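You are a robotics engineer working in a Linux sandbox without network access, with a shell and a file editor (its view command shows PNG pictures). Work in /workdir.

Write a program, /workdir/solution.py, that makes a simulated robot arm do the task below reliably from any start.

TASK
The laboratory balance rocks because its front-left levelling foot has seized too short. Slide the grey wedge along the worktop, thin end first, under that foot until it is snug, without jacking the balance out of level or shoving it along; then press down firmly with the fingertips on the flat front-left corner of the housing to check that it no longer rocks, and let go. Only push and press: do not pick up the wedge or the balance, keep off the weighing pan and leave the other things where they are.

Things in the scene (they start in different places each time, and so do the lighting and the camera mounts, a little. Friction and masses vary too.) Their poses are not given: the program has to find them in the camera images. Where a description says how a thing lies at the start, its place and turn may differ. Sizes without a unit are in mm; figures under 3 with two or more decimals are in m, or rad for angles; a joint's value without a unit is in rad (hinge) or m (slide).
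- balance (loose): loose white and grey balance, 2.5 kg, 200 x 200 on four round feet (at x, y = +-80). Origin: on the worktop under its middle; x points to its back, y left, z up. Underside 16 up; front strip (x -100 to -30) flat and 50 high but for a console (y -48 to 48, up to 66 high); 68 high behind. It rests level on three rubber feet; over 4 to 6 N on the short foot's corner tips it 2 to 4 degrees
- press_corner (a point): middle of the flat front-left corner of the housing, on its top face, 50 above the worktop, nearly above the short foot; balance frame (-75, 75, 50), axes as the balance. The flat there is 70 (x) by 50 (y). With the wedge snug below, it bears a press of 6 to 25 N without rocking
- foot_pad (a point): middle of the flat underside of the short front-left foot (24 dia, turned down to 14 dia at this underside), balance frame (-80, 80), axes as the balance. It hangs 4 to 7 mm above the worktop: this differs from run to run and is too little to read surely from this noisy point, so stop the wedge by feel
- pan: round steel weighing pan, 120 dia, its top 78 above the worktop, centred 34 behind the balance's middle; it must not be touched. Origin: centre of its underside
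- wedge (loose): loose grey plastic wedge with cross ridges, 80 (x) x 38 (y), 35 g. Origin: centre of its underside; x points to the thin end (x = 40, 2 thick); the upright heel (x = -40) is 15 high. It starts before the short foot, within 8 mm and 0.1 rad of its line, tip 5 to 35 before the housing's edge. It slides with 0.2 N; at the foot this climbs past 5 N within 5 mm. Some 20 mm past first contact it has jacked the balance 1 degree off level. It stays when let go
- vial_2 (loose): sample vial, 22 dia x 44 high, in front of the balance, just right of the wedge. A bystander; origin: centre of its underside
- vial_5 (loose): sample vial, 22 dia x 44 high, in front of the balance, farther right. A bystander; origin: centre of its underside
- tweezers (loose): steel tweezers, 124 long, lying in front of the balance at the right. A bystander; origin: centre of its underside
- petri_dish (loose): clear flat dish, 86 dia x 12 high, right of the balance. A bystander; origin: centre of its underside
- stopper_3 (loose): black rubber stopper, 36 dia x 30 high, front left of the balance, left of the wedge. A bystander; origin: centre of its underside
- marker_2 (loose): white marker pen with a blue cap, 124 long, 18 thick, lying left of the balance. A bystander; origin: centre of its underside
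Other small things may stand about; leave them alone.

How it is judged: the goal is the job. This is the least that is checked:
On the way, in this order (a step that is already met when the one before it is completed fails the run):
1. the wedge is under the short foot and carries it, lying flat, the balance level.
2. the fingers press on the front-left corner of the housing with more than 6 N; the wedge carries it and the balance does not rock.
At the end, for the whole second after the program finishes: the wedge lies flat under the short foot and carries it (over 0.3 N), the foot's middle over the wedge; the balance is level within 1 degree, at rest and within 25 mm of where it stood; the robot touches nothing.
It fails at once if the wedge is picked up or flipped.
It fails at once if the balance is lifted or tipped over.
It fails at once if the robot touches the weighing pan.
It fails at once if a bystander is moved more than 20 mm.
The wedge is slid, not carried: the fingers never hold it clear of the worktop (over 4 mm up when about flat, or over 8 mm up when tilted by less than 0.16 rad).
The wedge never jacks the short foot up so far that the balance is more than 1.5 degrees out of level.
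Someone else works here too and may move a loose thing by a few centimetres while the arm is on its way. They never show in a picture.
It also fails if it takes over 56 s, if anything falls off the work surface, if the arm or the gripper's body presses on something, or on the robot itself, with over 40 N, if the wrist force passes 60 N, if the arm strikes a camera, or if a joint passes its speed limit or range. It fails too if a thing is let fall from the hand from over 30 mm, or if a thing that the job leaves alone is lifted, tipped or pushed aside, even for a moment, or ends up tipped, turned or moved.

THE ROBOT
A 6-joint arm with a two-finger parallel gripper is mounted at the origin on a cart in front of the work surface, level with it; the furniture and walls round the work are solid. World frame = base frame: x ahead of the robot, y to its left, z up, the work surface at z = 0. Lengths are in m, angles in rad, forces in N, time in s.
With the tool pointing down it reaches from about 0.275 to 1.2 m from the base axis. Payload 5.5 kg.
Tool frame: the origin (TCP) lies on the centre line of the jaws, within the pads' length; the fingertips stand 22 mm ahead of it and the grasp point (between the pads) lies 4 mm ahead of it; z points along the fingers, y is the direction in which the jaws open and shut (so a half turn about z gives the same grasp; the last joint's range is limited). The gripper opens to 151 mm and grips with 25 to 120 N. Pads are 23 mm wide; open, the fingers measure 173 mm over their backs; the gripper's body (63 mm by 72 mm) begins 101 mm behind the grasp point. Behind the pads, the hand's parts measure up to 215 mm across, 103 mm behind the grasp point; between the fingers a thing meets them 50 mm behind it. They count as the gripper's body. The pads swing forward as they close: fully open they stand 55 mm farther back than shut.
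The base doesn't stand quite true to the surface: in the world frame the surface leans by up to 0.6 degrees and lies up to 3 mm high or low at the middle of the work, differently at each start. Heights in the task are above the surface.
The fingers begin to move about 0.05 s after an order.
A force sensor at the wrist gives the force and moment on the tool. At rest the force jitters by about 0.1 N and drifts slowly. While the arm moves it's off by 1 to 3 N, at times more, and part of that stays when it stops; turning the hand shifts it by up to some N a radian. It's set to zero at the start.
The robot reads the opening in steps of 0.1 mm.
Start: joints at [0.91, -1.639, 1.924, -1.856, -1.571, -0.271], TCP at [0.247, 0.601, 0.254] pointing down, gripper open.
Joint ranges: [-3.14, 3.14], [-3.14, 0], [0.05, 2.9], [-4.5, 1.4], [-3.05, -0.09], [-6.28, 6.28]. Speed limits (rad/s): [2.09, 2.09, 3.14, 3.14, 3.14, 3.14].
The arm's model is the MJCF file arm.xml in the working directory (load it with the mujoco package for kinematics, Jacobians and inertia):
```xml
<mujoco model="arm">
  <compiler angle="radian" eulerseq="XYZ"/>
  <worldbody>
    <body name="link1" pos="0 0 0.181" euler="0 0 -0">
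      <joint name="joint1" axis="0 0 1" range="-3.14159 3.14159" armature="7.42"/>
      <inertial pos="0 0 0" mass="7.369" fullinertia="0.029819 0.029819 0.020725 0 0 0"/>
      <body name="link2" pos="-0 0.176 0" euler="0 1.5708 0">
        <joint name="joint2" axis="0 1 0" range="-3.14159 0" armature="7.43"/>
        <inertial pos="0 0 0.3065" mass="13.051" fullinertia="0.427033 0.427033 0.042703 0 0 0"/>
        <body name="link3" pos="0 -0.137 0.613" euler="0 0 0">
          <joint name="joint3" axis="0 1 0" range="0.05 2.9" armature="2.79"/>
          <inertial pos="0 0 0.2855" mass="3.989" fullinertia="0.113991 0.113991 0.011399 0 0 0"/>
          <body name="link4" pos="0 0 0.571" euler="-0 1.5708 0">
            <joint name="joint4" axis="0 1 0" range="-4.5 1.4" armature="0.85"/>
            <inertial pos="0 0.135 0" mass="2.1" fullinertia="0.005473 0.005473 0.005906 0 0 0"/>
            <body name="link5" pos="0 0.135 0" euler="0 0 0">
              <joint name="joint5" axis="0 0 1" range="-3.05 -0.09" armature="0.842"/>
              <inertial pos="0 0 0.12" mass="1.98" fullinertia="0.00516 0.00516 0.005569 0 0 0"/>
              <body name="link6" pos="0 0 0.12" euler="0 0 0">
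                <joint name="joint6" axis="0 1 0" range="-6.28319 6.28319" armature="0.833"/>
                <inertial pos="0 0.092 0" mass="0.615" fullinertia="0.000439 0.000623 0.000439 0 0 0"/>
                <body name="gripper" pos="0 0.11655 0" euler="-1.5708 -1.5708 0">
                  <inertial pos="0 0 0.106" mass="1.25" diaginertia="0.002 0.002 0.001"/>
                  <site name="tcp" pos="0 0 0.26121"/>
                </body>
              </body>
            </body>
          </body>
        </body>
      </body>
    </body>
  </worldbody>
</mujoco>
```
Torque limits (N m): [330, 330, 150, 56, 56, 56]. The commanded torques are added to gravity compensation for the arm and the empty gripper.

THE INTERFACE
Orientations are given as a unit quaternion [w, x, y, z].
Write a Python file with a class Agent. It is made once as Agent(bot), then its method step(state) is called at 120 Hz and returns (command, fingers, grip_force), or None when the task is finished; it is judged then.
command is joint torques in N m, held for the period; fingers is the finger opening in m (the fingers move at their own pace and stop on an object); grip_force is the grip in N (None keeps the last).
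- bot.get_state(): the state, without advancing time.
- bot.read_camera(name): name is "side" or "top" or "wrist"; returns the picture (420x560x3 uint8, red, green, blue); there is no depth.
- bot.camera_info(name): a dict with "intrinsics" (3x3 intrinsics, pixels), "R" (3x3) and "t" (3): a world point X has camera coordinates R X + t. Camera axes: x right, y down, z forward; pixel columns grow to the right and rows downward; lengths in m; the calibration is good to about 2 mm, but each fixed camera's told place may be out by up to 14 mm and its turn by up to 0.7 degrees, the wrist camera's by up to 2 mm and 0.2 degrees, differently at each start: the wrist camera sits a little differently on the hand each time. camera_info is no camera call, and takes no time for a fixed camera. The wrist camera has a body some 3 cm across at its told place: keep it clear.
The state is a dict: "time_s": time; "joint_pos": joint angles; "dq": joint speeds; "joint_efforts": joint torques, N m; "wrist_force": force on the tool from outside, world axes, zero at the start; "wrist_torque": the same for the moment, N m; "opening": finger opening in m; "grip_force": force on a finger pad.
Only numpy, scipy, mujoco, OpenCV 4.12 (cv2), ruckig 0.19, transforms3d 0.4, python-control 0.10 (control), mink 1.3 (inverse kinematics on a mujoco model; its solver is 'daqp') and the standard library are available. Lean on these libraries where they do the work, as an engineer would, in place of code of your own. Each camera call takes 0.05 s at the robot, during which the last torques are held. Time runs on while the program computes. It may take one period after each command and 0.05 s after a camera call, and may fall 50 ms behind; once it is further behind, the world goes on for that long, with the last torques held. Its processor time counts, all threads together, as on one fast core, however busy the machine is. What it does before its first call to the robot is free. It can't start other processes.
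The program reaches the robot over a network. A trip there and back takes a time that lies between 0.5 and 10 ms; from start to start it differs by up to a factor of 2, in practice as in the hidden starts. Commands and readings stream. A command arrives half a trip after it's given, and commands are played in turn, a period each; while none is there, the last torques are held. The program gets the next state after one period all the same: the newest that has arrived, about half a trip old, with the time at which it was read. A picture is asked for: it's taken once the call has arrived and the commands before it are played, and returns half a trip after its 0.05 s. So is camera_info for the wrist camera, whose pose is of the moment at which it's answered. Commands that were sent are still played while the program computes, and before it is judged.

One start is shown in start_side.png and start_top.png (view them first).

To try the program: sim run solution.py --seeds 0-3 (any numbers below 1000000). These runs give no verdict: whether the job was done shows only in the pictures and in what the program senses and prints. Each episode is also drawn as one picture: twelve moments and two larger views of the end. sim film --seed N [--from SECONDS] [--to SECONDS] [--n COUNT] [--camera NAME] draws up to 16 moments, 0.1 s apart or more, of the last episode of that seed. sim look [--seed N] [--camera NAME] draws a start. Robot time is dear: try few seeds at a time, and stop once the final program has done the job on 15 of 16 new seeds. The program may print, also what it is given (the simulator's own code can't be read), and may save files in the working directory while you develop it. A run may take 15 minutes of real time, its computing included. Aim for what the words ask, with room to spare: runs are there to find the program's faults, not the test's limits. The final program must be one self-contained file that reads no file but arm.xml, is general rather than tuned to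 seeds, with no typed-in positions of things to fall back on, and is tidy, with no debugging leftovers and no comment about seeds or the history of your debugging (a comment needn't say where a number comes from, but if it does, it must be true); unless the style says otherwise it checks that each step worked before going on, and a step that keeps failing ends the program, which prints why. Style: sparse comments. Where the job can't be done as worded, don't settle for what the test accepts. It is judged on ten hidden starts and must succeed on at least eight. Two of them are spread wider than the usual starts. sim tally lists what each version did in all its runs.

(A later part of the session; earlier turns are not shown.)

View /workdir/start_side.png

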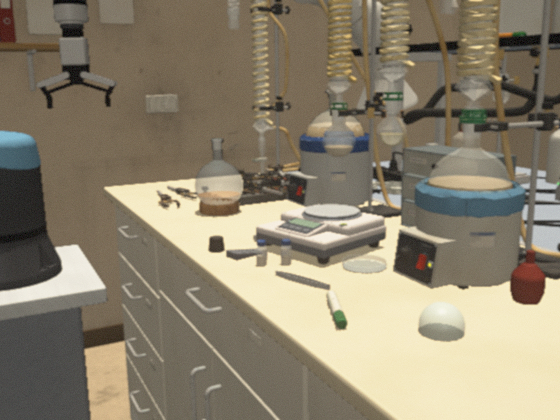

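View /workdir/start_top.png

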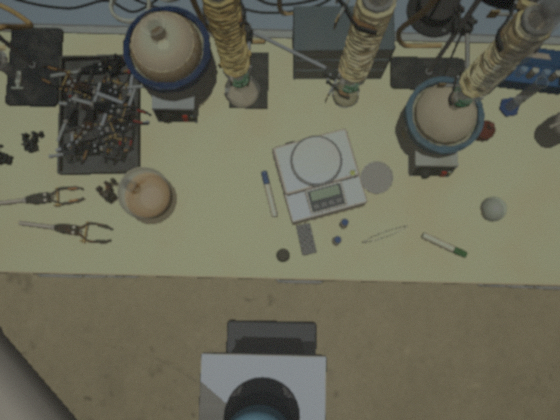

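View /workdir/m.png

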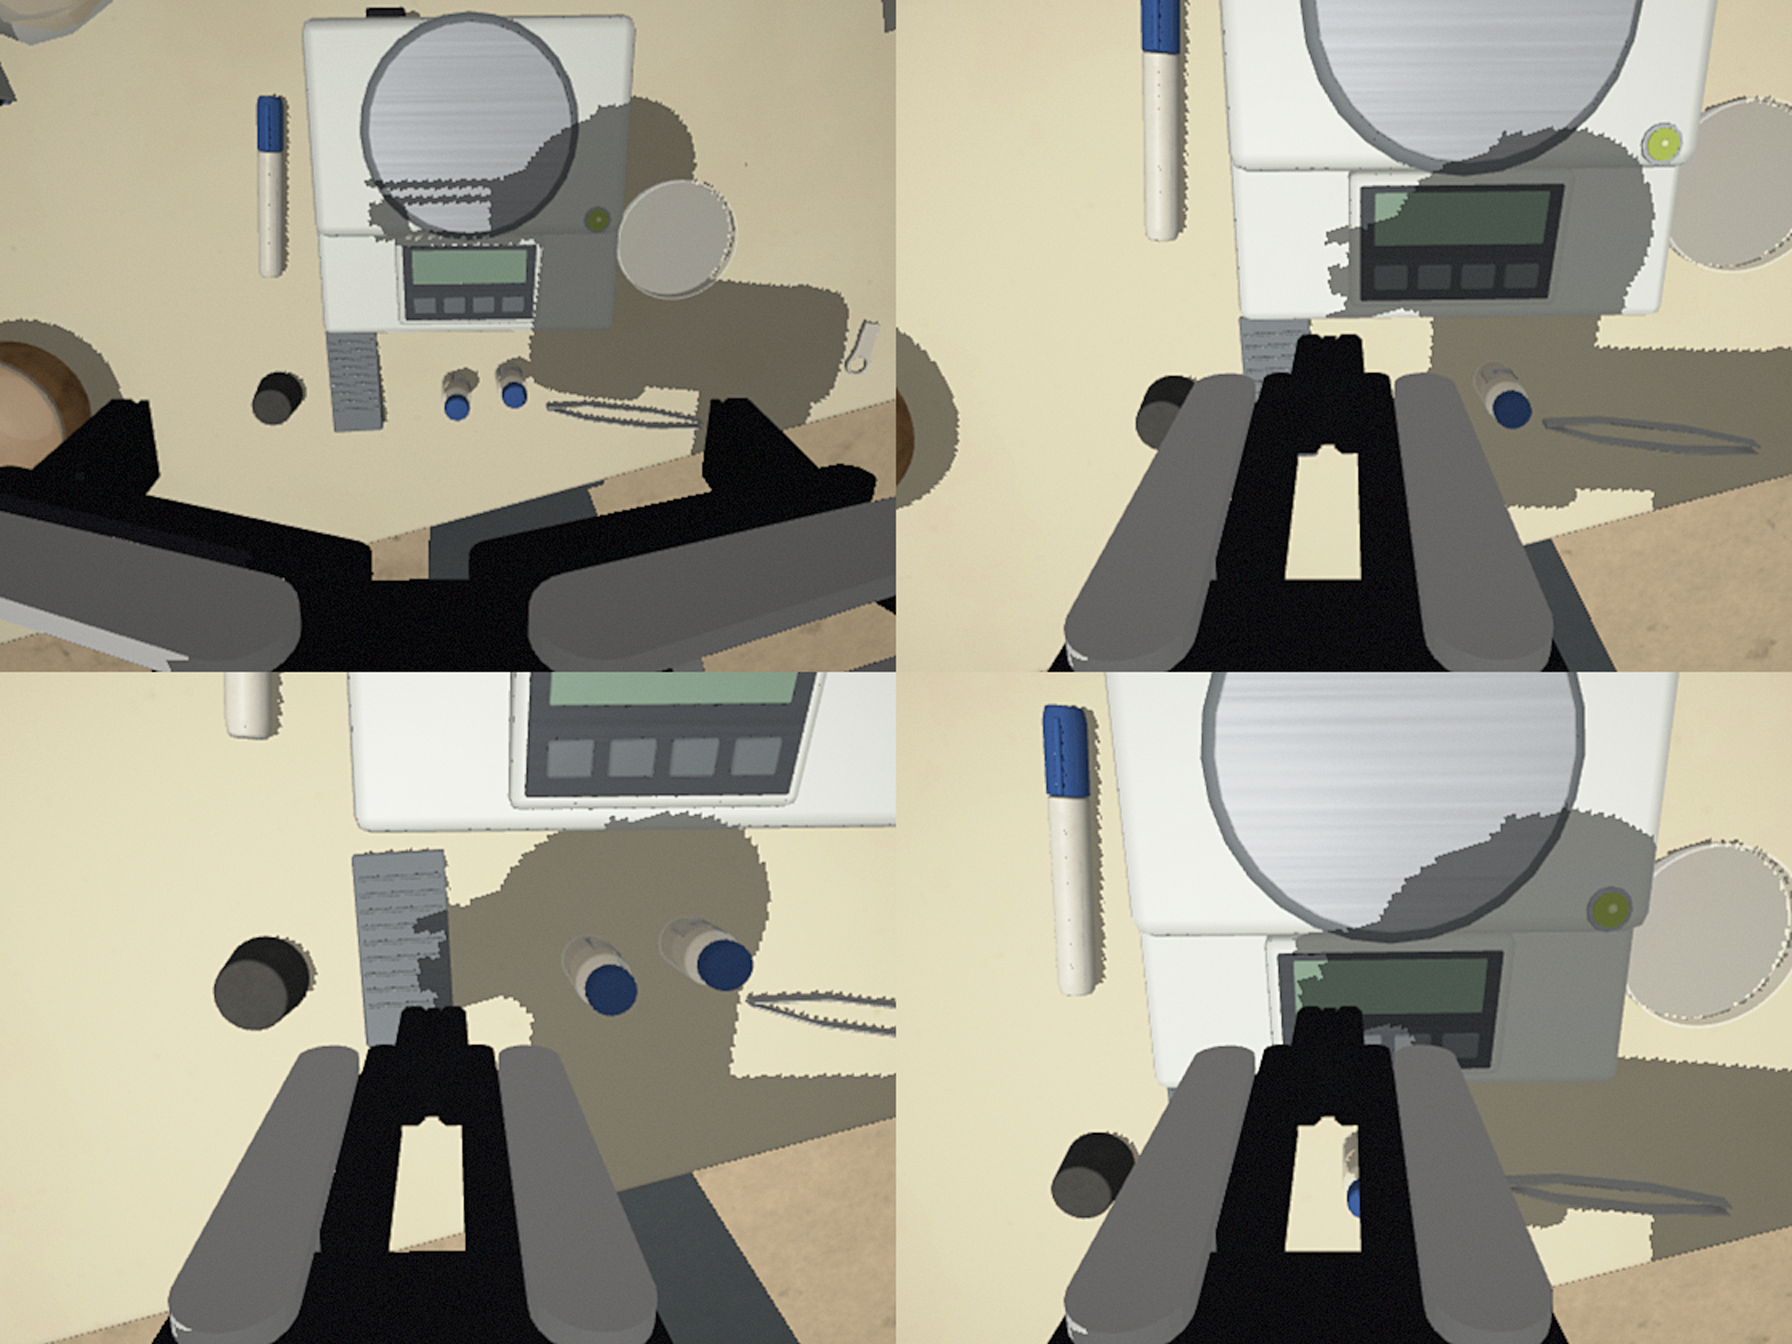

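```bash
cd /workdir; cp d/p.pkl d/p0.pkl; cat > tri.py <<'E'
import pickle,numpy as np,cv2,mujoco
np.set_printoptions(precision=4,suppress=True,linewidth=150)
sh,L=pickle.load(open('d/p0.pkl','rb'))
W=[s for s in sh if s[0]=='wrist']
ims=[]
for s in [W[0],W[2],sh[0]]:
    f=np.log(cv2.GaussianBlur(s[1].astype('f4'),(0,0),.8)+6); c=f[...,2]-.5*(f[...,0]+f[...,1])
    ims.append(np.vstack([np.clip(160+c*400,0,255),np.clip((f.mean(2)-3)*100,0,255)]))
cv2.imwrite('m.png',np.hstack(ims))
cv2.imwrite('z.png',cv2.resize(sh[0][1][120:270,210:390,::-1],None,fx=6,fy=6,interpolation=cv2.INTER_CUBIC))
m=mujoco.MjModel.from_xml_path('arm.xml');d=mujoco.MjData(m);d.qpos[:]=W[2][3];mujoco.mj_forward(m,d)
M=np.zeros((6,6));mujoco.mj_fullM(m,d,M);J=np.zeros((6,6));mujoco.mj_jacSite(m,d,J[:3],J[3:],0)
print(J@np.linalg.inv(M)@J.T/225*1e3)
def tri(obs):
    A=[];b=[]
    for v,(x,y) in obs.items():
        x=(x%896+.5)/1.6-.5;y=(y%672+.5)/1.6-.5
        i=W[v][2];P=i['intrinsics']@np.c_[i['R'],i['t']]
        A+= [x*P[2]-P[0],y*P[2]-P[1]]
    A=np.array(A);return np.linalg.lstsq(A[:,:3],-A[:,3],rcond=None)[0]
print(tri({0:(403,246),1:(1360,186),3:(1279,953)}),tri({0:(535,244),1:(1565,184),3:(1503,951)}),tri({0:(405,320),1:(1362,300),2:(526,796)}),tri({0:(531,319),1:(1550,297),2:(788,791),3:(1490,1067)}))
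E
python tri.py
```

View /workdir/m.png

View /workdir/z.png

```text
[[ 0.8293 -0.0417  0.3948 -0.0187 -1.8928 -0.0004]
 [-0.0417  0.7802 -0.1171  1.8054  0.0232  0.1923]
 [ 0.3948 -0.1171  0.3445 -0.2517 -0.8317  0.0049]
 [-0.0187  1.8054 -0.2517  4.8671  0.0264 -0.0779]
 [-1.8928  0.0232 -0.8317  0.0264  4.9399  0.0113]
 [-0.0004  0.1923  0.0049 -0.0779  0.0113  5.8108]]
[ 0.5862 -0.0271  0.0655] [ 0.5637 -0.108   0.0732] [ 0.537  -0.0124  0.0608] [ 0.5131 -0.0938  0.0602]
[ WARN:0@0.209] global loadsave.cpp:1063 imwrite_ Unsupported depth image for selected encoder is fallbacked to CV_8U.
```

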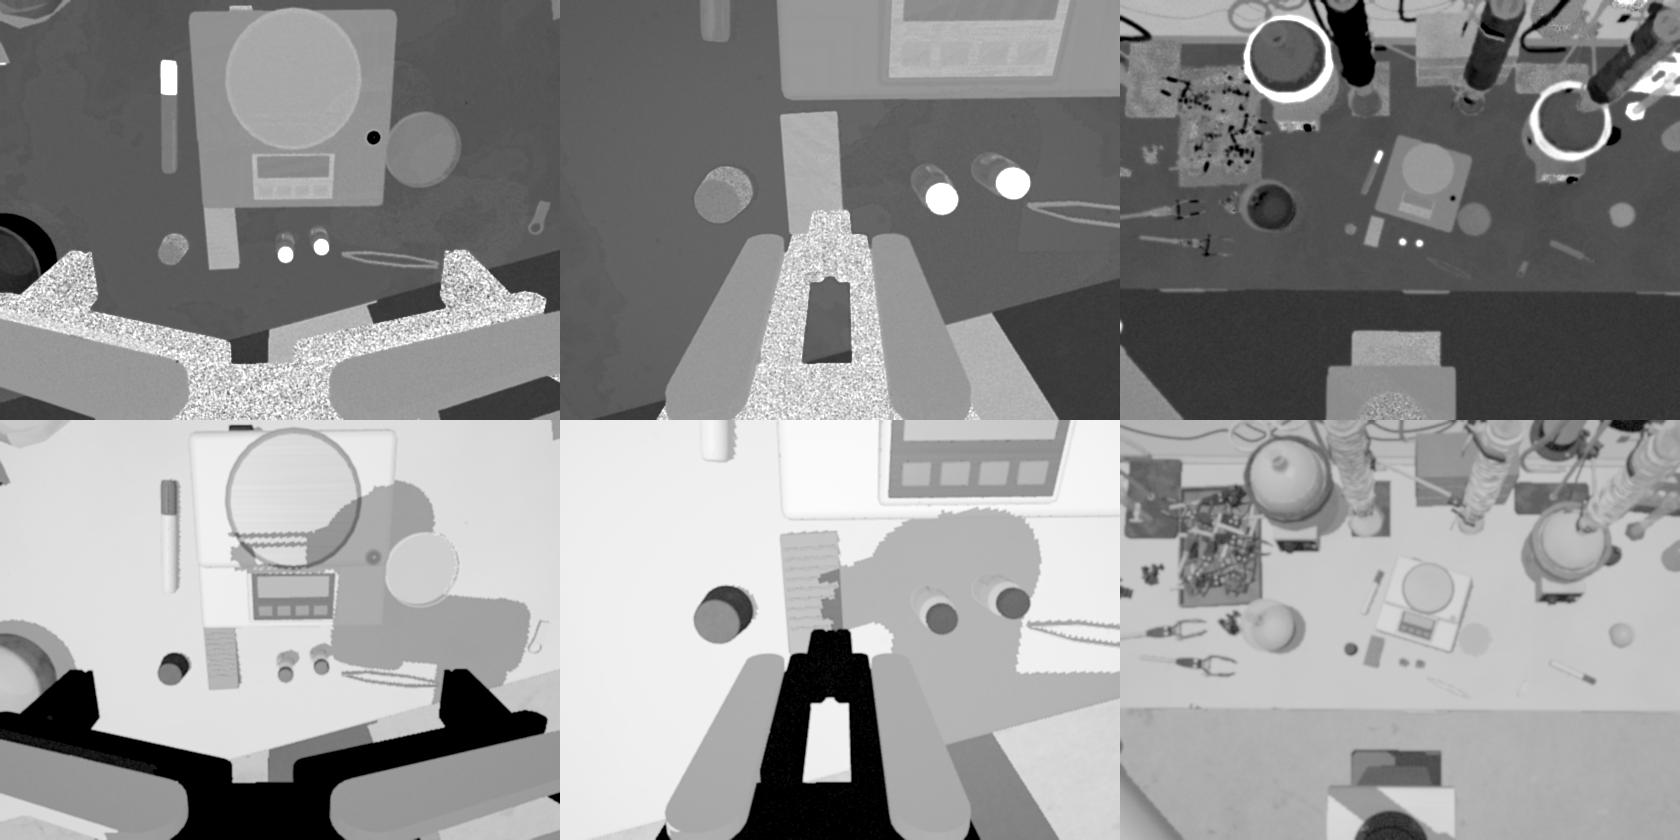

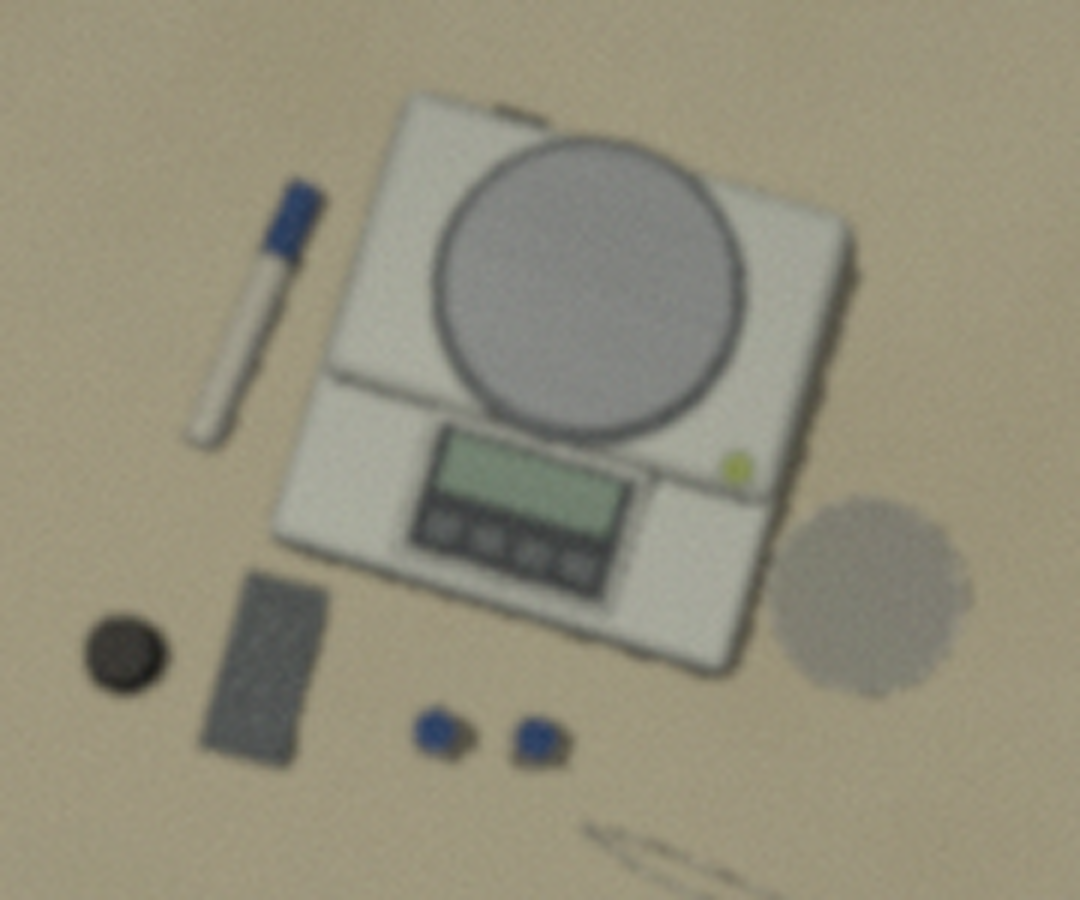

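```bash
cd /workdir; cat > solution.py <<'E'
"""Slides the wedge under the balance's short foot by feel, then presses the corner to test it."""
from collections import deque

import cv2
import mujoco
import numpy as np
from scipy.spatial.transform import Rotation

cv2.setNumThreads(1)

DT = 1 / 120

# Planar poses are (x, y, yaw). Balance frame:
FOOT = np.array([-0.080, 0.080])
CORNER = np.array([-0.075, 0.075])
CORNER_HEIGHT = 0.050
# Wedge frame:
HALF_LENGTH = 0.040
HALF_WIDTH = 0.019
FRICTION_CENTRE = -0.010

# Hand
TIP_AHEAD = 0.022
PAD_HALF = 0.0115
OPEN = 0.151
PUSH_OPENING = 0.014
PUSH_PITCH = 0.06
PUSH_HEIGHT = 0.0055
STANDOFF = 0.012
GRIP = 40.0

BANDWIDTH = 15.0
TURN_RADIUS = 0.10
SNUG_FORCE = 4.5
PRESS_FORCE = 14.0
MAX_SINK = 0.0015
MAX_MISS = 0.010
BUMP_FORCE = 20.0


class Failure(Exception):
    pass


def turn(yaw):
    c, s = np.cos(yaw), np.sin(yaw)
    return np.array([[c, -s], [s, c]])


def to_world(pose, xy):
    return pose[:2] + np.asarray(xy) @ turn(pose[2]).T


def to_local(pose, xy):
    return (np.asarray(xy) - pose[:2]) @ turn(pose[2])


def heading(yaw):
    return np.array([np.cos(yaw), np.sin(yaw), 0.0])


def edge(start, end, count, bottom=None):
    """Rows of (x, y, top z, bottom z, outward normal) on an anticlockwise outline, given in mm."""
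    points = np.linspace(start, end, count + 2)[1:-1] / 1000
    along = points[-1, :2] - points[0, :2]
    normal = np.array([along[1], -along[0]]) / np.linalg.norm(along)
    low = points[:, 2] if bottom is None else np.full(count, bottom / 1000)
    return np.c_[points, low, np.tile(normal, (count, 1))]


def balance_outline():
    angle = np.linspace(0, 2 * np.pi, 40, endpoint=False)
    c, s = np.cos(angle), np.sin(angle)
    pan = np.c_[0.034 + 0.06 * c, 0.06 * s, np.tile([0.078, 0.075], (40, 1)), c, s]
    housing = [edge((-100, 97, 48), (-100, -97, 48), 40, 16),
               edge((-97, -100, 48), (-35, -100, 48), 12, 16),
               edge((-28, -100, 66), (97, -100, 66), 20, 16),
               edge((100, -97, 66), (100, 97, 66), 24, 16),
               edge((97, 100, 66), (-28, 100, 66), 20, 16),
               edge((-35, 100, 48), (-97, 100, 48), 12, 16)]
    keypad = [edge((-90, 42, 58), (-90, -42, 58), 16),
              edge((-90, -42, 58), (-66, -42, 62), 6),
              edge((-66, 42, 62), (-90, 42, 58), 6)]
    return np.vstack([pan, *housing, *keypad])


BALANCE = balance_outline()
WEDGE = np.vstack([edge((-40, -19, 15), (40, -19, 2), 30, 0), edge((40, -19, 2), (40, 19, 2), 12, 0),
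                   edge((40, 19, 2), (-40, 19, 15), 30, 0), edge((-40, 19, 15), (-40, -19, 15), 14, 0)])


class View:
    """A picture reduced to blue-over-yellow log chroma, which shadows leave unchanged."""

    def __init__(self, rgb, info, surface):
        log = np.log(cv2.GaussianBlur(rgb.astype(np.float32), (0, 0), 0.8) + 6)
        self.chroma = log[..., 2] - 0.5 * (log[..., 0] + log[..., 1])
        K, R, t = (np.asarray(info[key]) for key in ("intrinsics", "R", "t"))
        self.matrix = K @ np.c_[R, t]
        self.focal = K[0, 0]
        self.eye = -R.T @ t
        self.surface = surface

    def project(self, xy, height):
        P = self.matrix
        z = np.asarray(height + self.surface)[..., None]
        uvw = xy @ P[:, :2].T + z * P[:, 2] + P[:, 3]
        return (uvw[..., :2] / uvw[..., 2:]).astype(np.float32)

    def sample(self, xy, height):
        return cv2.remap(self.chroma, self.project(xy, height), None, cv2.INTER_LINEAR,
                         borderValue=np.nan)

    def hide_below(self, point):
        row = self.project(point[:2], point[2] - self.surface)[1]
        self.chroma[int(row) - 3:] = np.nan

    def hide_balance(self, pose):
        corners = to_world(pose, 0.1015 * np.array([[1, 1], [1, -1], [-1, -1], [-1, 1]]))
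        pixels = np.vstack([self.project(corners, z) for z in (0.016, 0.050)])
        mask = np.zeros(self.chroma.shape, np.uint8)
        cv2.fillConvexPoly(mask, cv2.convexHull(np.rint(pixels).astype(np.int32)), 1)
        self.chroma[mask > 0] = np.nan

    def search(self, outline, guess, reach, swing):
        """The pose near guess at which the outline best matches the picture's edges."""
        radius = np.linalg.norm(outline[:, :2], axis=1).max()
        cell = radius / 30
        n = int(reach / cell) + 32
        axis = np.arange(-n, n + 1) * cell
        grid = np.stack(np.meshgrid(axis, axis), axis=-1) + guess[:2]
        flat = cv2.GaussianBlur(self.sample(grid, outline[:, 2].mean()), (3, 3), 0)
        slope = -np.nan_to_num(np.dstack(np.gradient(flat)[::-1]))
        slope /= np.linalg.norm(slope, axis=2, keepdims=True) + 0.02
        slope = cv2.GaussianBlur(slope, (0, 0), 0.7)
        best, pose = -np.inf, None
        for yaw in guess[2] + np.arange(-swing, swing + 0.01, 0.05):
            u, v = np.rint(outline[:, :2] @ turn(yaw).T / cell).astype(int).T + 31
            kernel = np.zeros((63, 63, 2), np.float32)
            np.add.at(kernel, (v, u), outline[:, 4:] @ turn(yaw).T)
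            _, score, _, (u, v) = cv2.minMaxLoc(cv2.matchTemplate(slope, kernel, cv2.TM_CCORR))
            if score > best:
                best, pose = score, np.r_[grid[v + 31, u + 31], yaw]
        return pose

    def refine(self, outline, pose):
        """Fits the outline to nearby edges. Returns the pose and the share of it that fits."""
        pixel = (self.eye[2] - outline[:, 2].mean()) / self.focal
        pose = pose.copy()
        for span in (9, 5, 3, 3):
            xy = to_world(pose, outline[:, :2])
            normal = outline[:, 4:] @ turn(pose[2]).T
            side_seen = np.sum((self.eye[:2] - xy) * normal, axis=1) > 0
            height = np.where(side_seen, outline[:, 3], outline[:, 2])
            steps = np.arange(-span - 1, span + 1.1, 0.25)
            profile = self.sample(xy[:, None] + pixel * steps[:, None] * normal[:, None], height[:, None])
            drop, steps = profile[:, :-8] - profile[:, 8:], steps[4:-4]
            seen = np.isfinite(drop[:, np.abs(steps) <= 1]).all(axis=1)
            drop = np.nan_to_num(drop)
            offset = steps[np.argmax(drop * np.exp(-0.5 * (steps / span) ** 2), axis=1)]
            weight = np.maximum(drop - 0.5 * drop.max(axis=1, keepdims=True), 0) + 1e-9
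            weight *= np.abs(steps - offset[:, None]) <= 1.5
            offset = weight @ steps / weight.sum(axis=1)
            found = seen & (drop.max(axis=1) > 0.02)
            arm = xy - pose[:2]
            A = np.c_[normal, (arm[:, 0] * normal[:, 1] - arm[:, 1] * normal[:, 0]) / 0.05]
            error = offset
            for scale in (span, span / 2, 1.0, 0.7):
                w = found / (1 + (error / scale) ** 2)
                shift = np.linalg.solve(A.T @ (A * w[:, None]) + 0.05 * np.eye(3), A.T @ (w * offset))
                error = offset - A @ shift
            pose += pixel * shift / [1, 1, 0.05]
        fits = found & (np.abs(error) < 1.5)
        return pose, fits.sum() / max(seen.sum(), 40)

    def locate(self, outline, guess, reach, swing):
        return self.refine(outline, self.search(outline, guess, reach, swing))
E
cat > tv.py <<'E'
import pickle,time,numpy as np,cv2
from solution import *
np.set_printoptions(precision=4,suppress=True,linewidth=150)
def draw(v,img,o,pose,k=2):
    xy=to_world(pose,o[:,:2]);n=o[:,4:]@turn(pose[2]).T
    h=np.where(((v.eye[:2]-xy)*n).sum(1)>0,o[:,3],o[:,2])
    for u in v.project(xy,h): cv2.circle(img,tuple(int(round((x+.5)*k-.5)) for x in u),1,(0,0,255),-1)
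if __name__=='__main__':
  sh,L=pickle.load(open('d/p0.pkl','rb'))
  for i in range(1,7):
    t=time.process_time();v=View(cv2.imread(f'pics/look_{i}.png')[...,::-1],sh[0][2],0)
    b,q=v.locate(BALANCE,np.array([.65,0,0]),.4,.8);t=time.process_time()-t
    v.hide_balance(b);w,qw=v.locate(WEDGE,np.r_[to_world(b,[-.16,.08]),b[2]],.06,.6)
    print(b,q,to_local(b,w[:2]),w[2]-b[2],qw,t)
  out=[]
  b0=View(sh[0][1],sh[0][2],0).locate(BALANCE,np.array([.65,0,0]),.4,.8)[0]
  for s,r in zip([s for s in sh if s[0]=='wrist'],[245,205,205,205]):
    t=time.process_time();v=View(s[1],s[2],0);v.chroma[r:]=np.nan
    b,q=v.locate(BALANCE,b0,.08,.4)
    v.hide_balance(b);w,qw=v.locate(WEDGE,np.r_[to_world(b,[-.16,.08]),b[2]],.06,.6);t=time.process_time()-t
    print(b,q,w,to_local(b,w[:2]),w[2]-b[2],qw,t)
    im=cv2.resize(s[1][...,::-1],None,fx=2,fy=2);draw(v,im,BALANCE,b);draw(v,im,WEDGE,w);out.append(im[:600,200:1100])
  cv2.imwrite('m.png',np.vstack([np.hstack(out[:2]),np.hstack(out[2:])]))
E
python tv.py
```

View /workdir/m.png

```text
[ 0.6181 -0.0804 -0.3036] 0.8469387755102041 [-0.1521  0.0874] 0.05441916103472724 1.0 0.26919220900000007
[ 0.6782 -0.0129  0.2877] 0.8673469387755102 [-0.166   0.0793] -0.023784311750726594 1.0 0.30549373000000024
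[ 0.6448 -0.0521 -0.2201] 0.7653061224489796 [-0.1566  0.0824] -0.08060920381337075 0.9302325581395349 0.30904883800000027
[ 0.6413 -0.0085  0.0616] 0.7806122448979592 [-0.1719  0.0784] -0.06954267417904032 1.0 0.3029927680000002
[ 0.6602 -0.0869 -0.233 ] 0.42346938775510207 [-0.1601  0.0788] -0.06147686532797292 1.0 0.29961515000000016
[0.9193 0.2693 0.5183] 0.3469387755102041 [-0.1013  0.0915] 0.22071378679609055 0.5862068965517241 0.30483774100000005
[ 0.6088 -0.0789 -0.3041] 0.5204081632653061 [ 0.5133  0.0426 -0.2612] [-0.1275  0.0874] 0.0428720892040092 0.85 0.12403469000000023
[ 0.6176 -0.0821 -0.3065] 0.4444444444444444 [ 0.4858  0.0514 -0.2945] [-0.166   0.0875] 0.011975612193307505 0.35 0.1253105699999999
[ 0.6094 -0.0785 -0.2888] 0.7866666666666666 [ 0.4889  0.0484 -0.2438] [-0.1517  0.0873] 0.04495949429380944 1.0 0.12410874999999955
[ 0.6714 -0.0755 -0.0412] 0.13513513513513514 [ 0.5757  0.0725 -0.2972] [-0.1017  0.1439] -0.2560042851561964 0.325 0.12571839100000037
```

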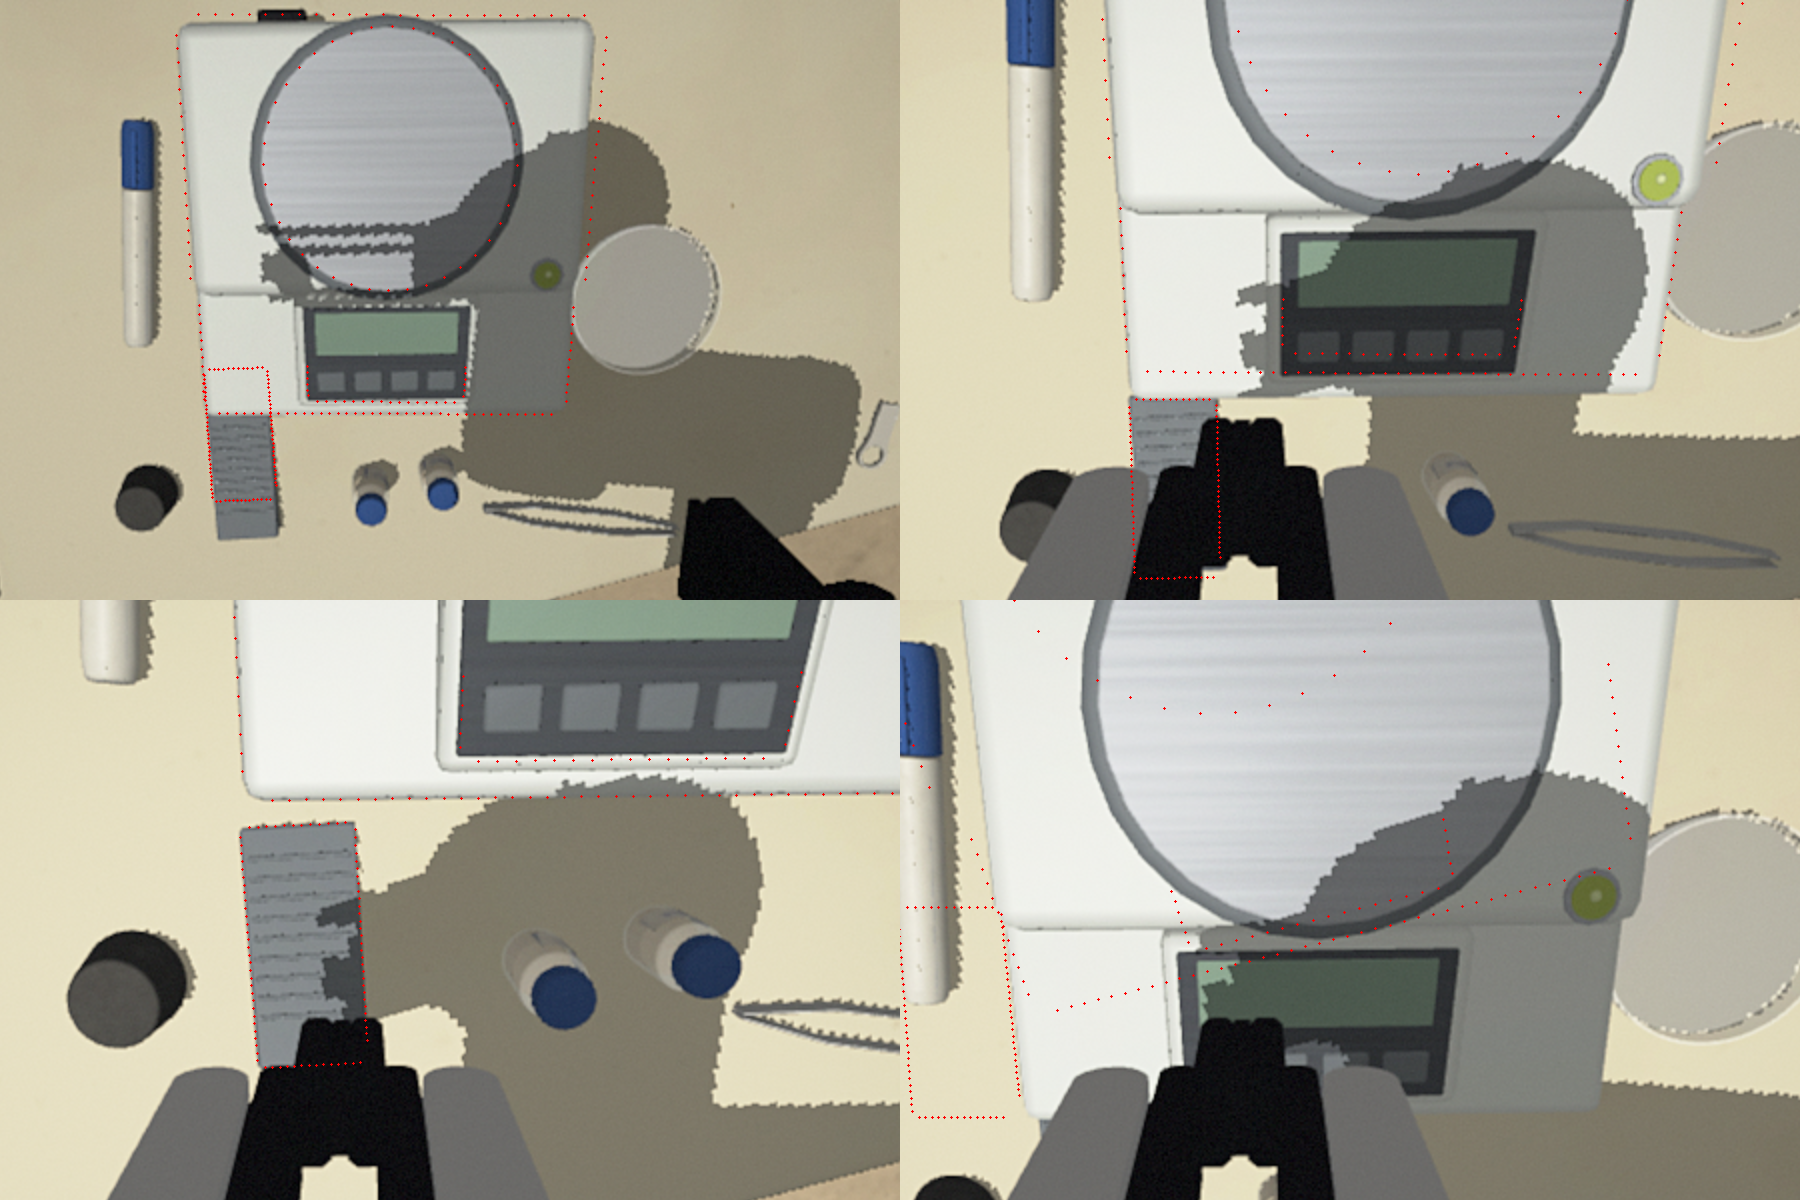

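```bash
cd /workdir; for s in 6 7 8 9 10 11 12 13 14 15 16 17; do sim look --seed $s --camera top; done >/dev/null; ls pics; python - <<'E'
import cv2,numpy as np
rows=[]
for i in list(range(1,7))+list(range(9,21)):
    im=cv2.imread(f'pics/look_{i}.png')[90:300,170:420]
    f=np.log(cv2.GaussianBlur(im.astype('f4'),(0,0),.8)+6); c=f[...,0]-.5*(f[...,2]+f[...,1])
    c=np.clip(128+(c-np.median(c))*400,0,255).astype('u1')
    rows.append(np.vstack([im,cv2.cvtColor(c,cv2.COLOR_GRAY2BGR)]))
cv2.imwrite('m.png',cv2.resize(np.vstack([np.hstack(rows[i:i+6]) for i in (0,6,12)]),None,fx=1.25,fy=1.25))
E
```

View /workdir/m.png

```text
film_1_0.png
film_2_0.png
film_3_0.png
look_1.png
look_10.png
look_11.png
look_12.png
look_13.png
look_14.png
look_15.png
look_16.png
look_17.png
look_18.png
look_19.png
look_2.png
look_20.png
look_3.png
look_4.png
look_5.png
look_6.png
look_7.png
look_8.png
look_9.png
```

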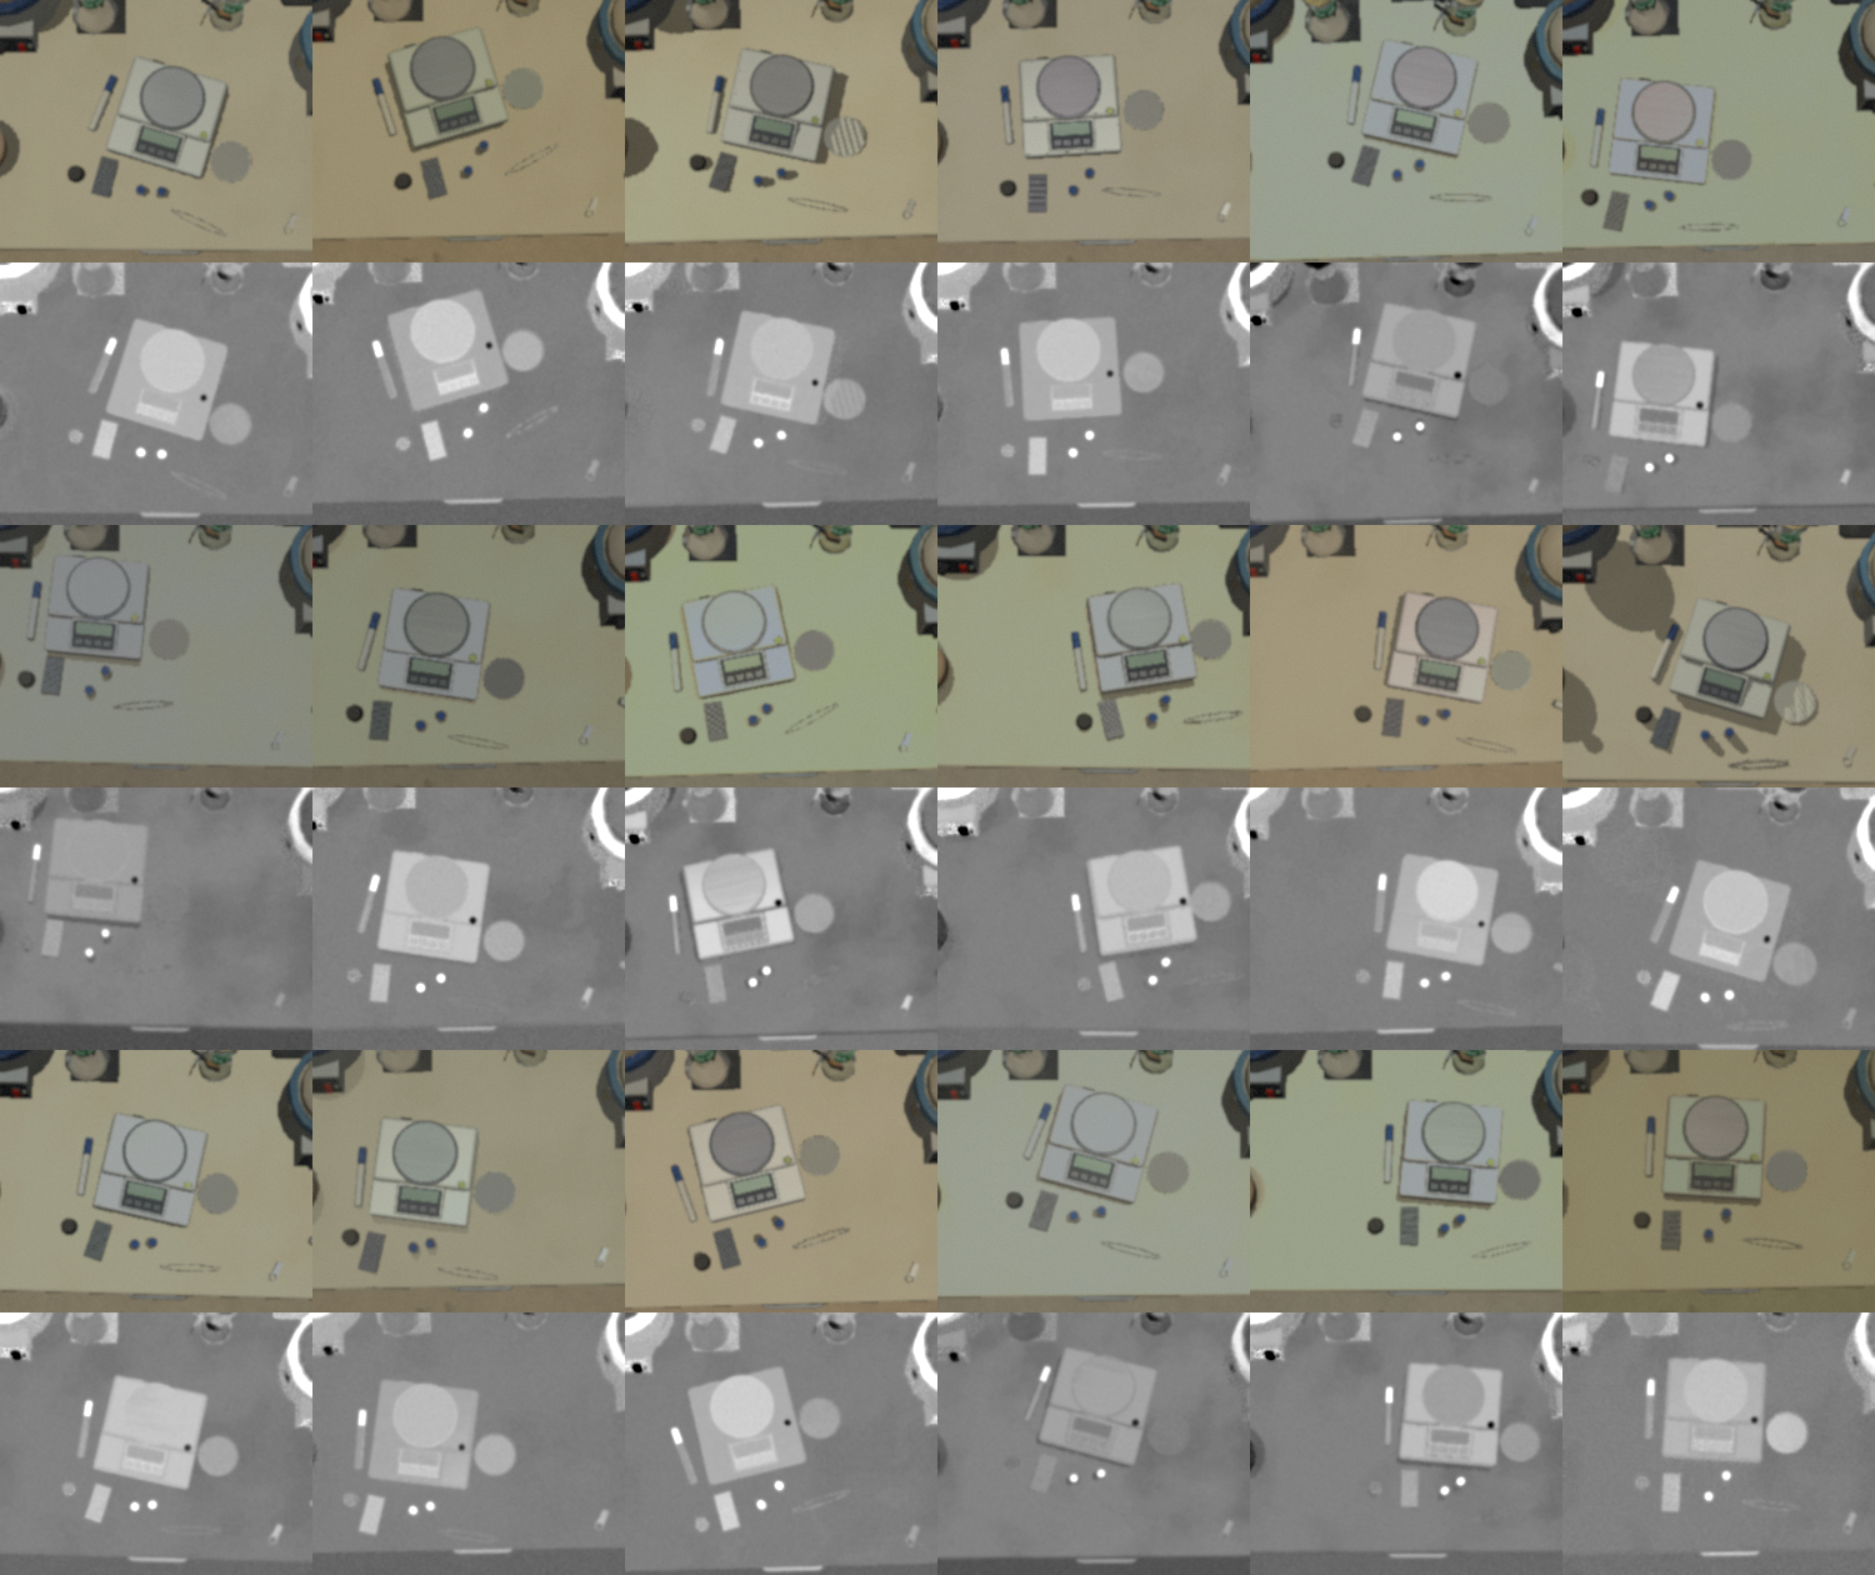

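```bash
cd /workdir; cat > cal.py <<'E'
import pickle,numpy as np,cv2
from solution import *
import matplotlib; matplotlib.use('Agg'); import matplotlib.pyplot as P
sh,L=pickle.load(open('d/p0.pkl','rb'))
W=[s for s in sh if s[0]=='wrist']
b=np.array([0.6094,-0.0790,-0.293])
f,a=P.subplots(2,2,figsize=(18,18));a=a.ravel()
ax=np.arange(-.12,.12,.0004)
g=np.stack(np.meshgrid(-ax,-ax,indexing='ij'),-1)
for s,A in zip(W,a):
    v=View(s[1],s[2],0); print(to_local(b,v.eye[:2]),v.eye[2])
    A.imshow(cv2.remap(s[1],v.project(to_world(b,g),0.06),None,cv2.INTER_CUBIC),extent=[120,-120,-120,120]);A.set_xticks(range(-120,121,20));A.set_yticks(range(-120,121,20));A.grid(alpha=.3)
P.tight_layout();P.savefig('p.png',dpi=100)
E
python cal.py
```

View /workdir/p.png

```text
[0.04902049 0.01322924] 0.5013150262399899
[-0.00370813  0.04960531] 0.3612950387793574
[-0.08233886  0.06772104] 0.2912579523665355
[0.02699907 0.01707611] 0.32126129808697623
```

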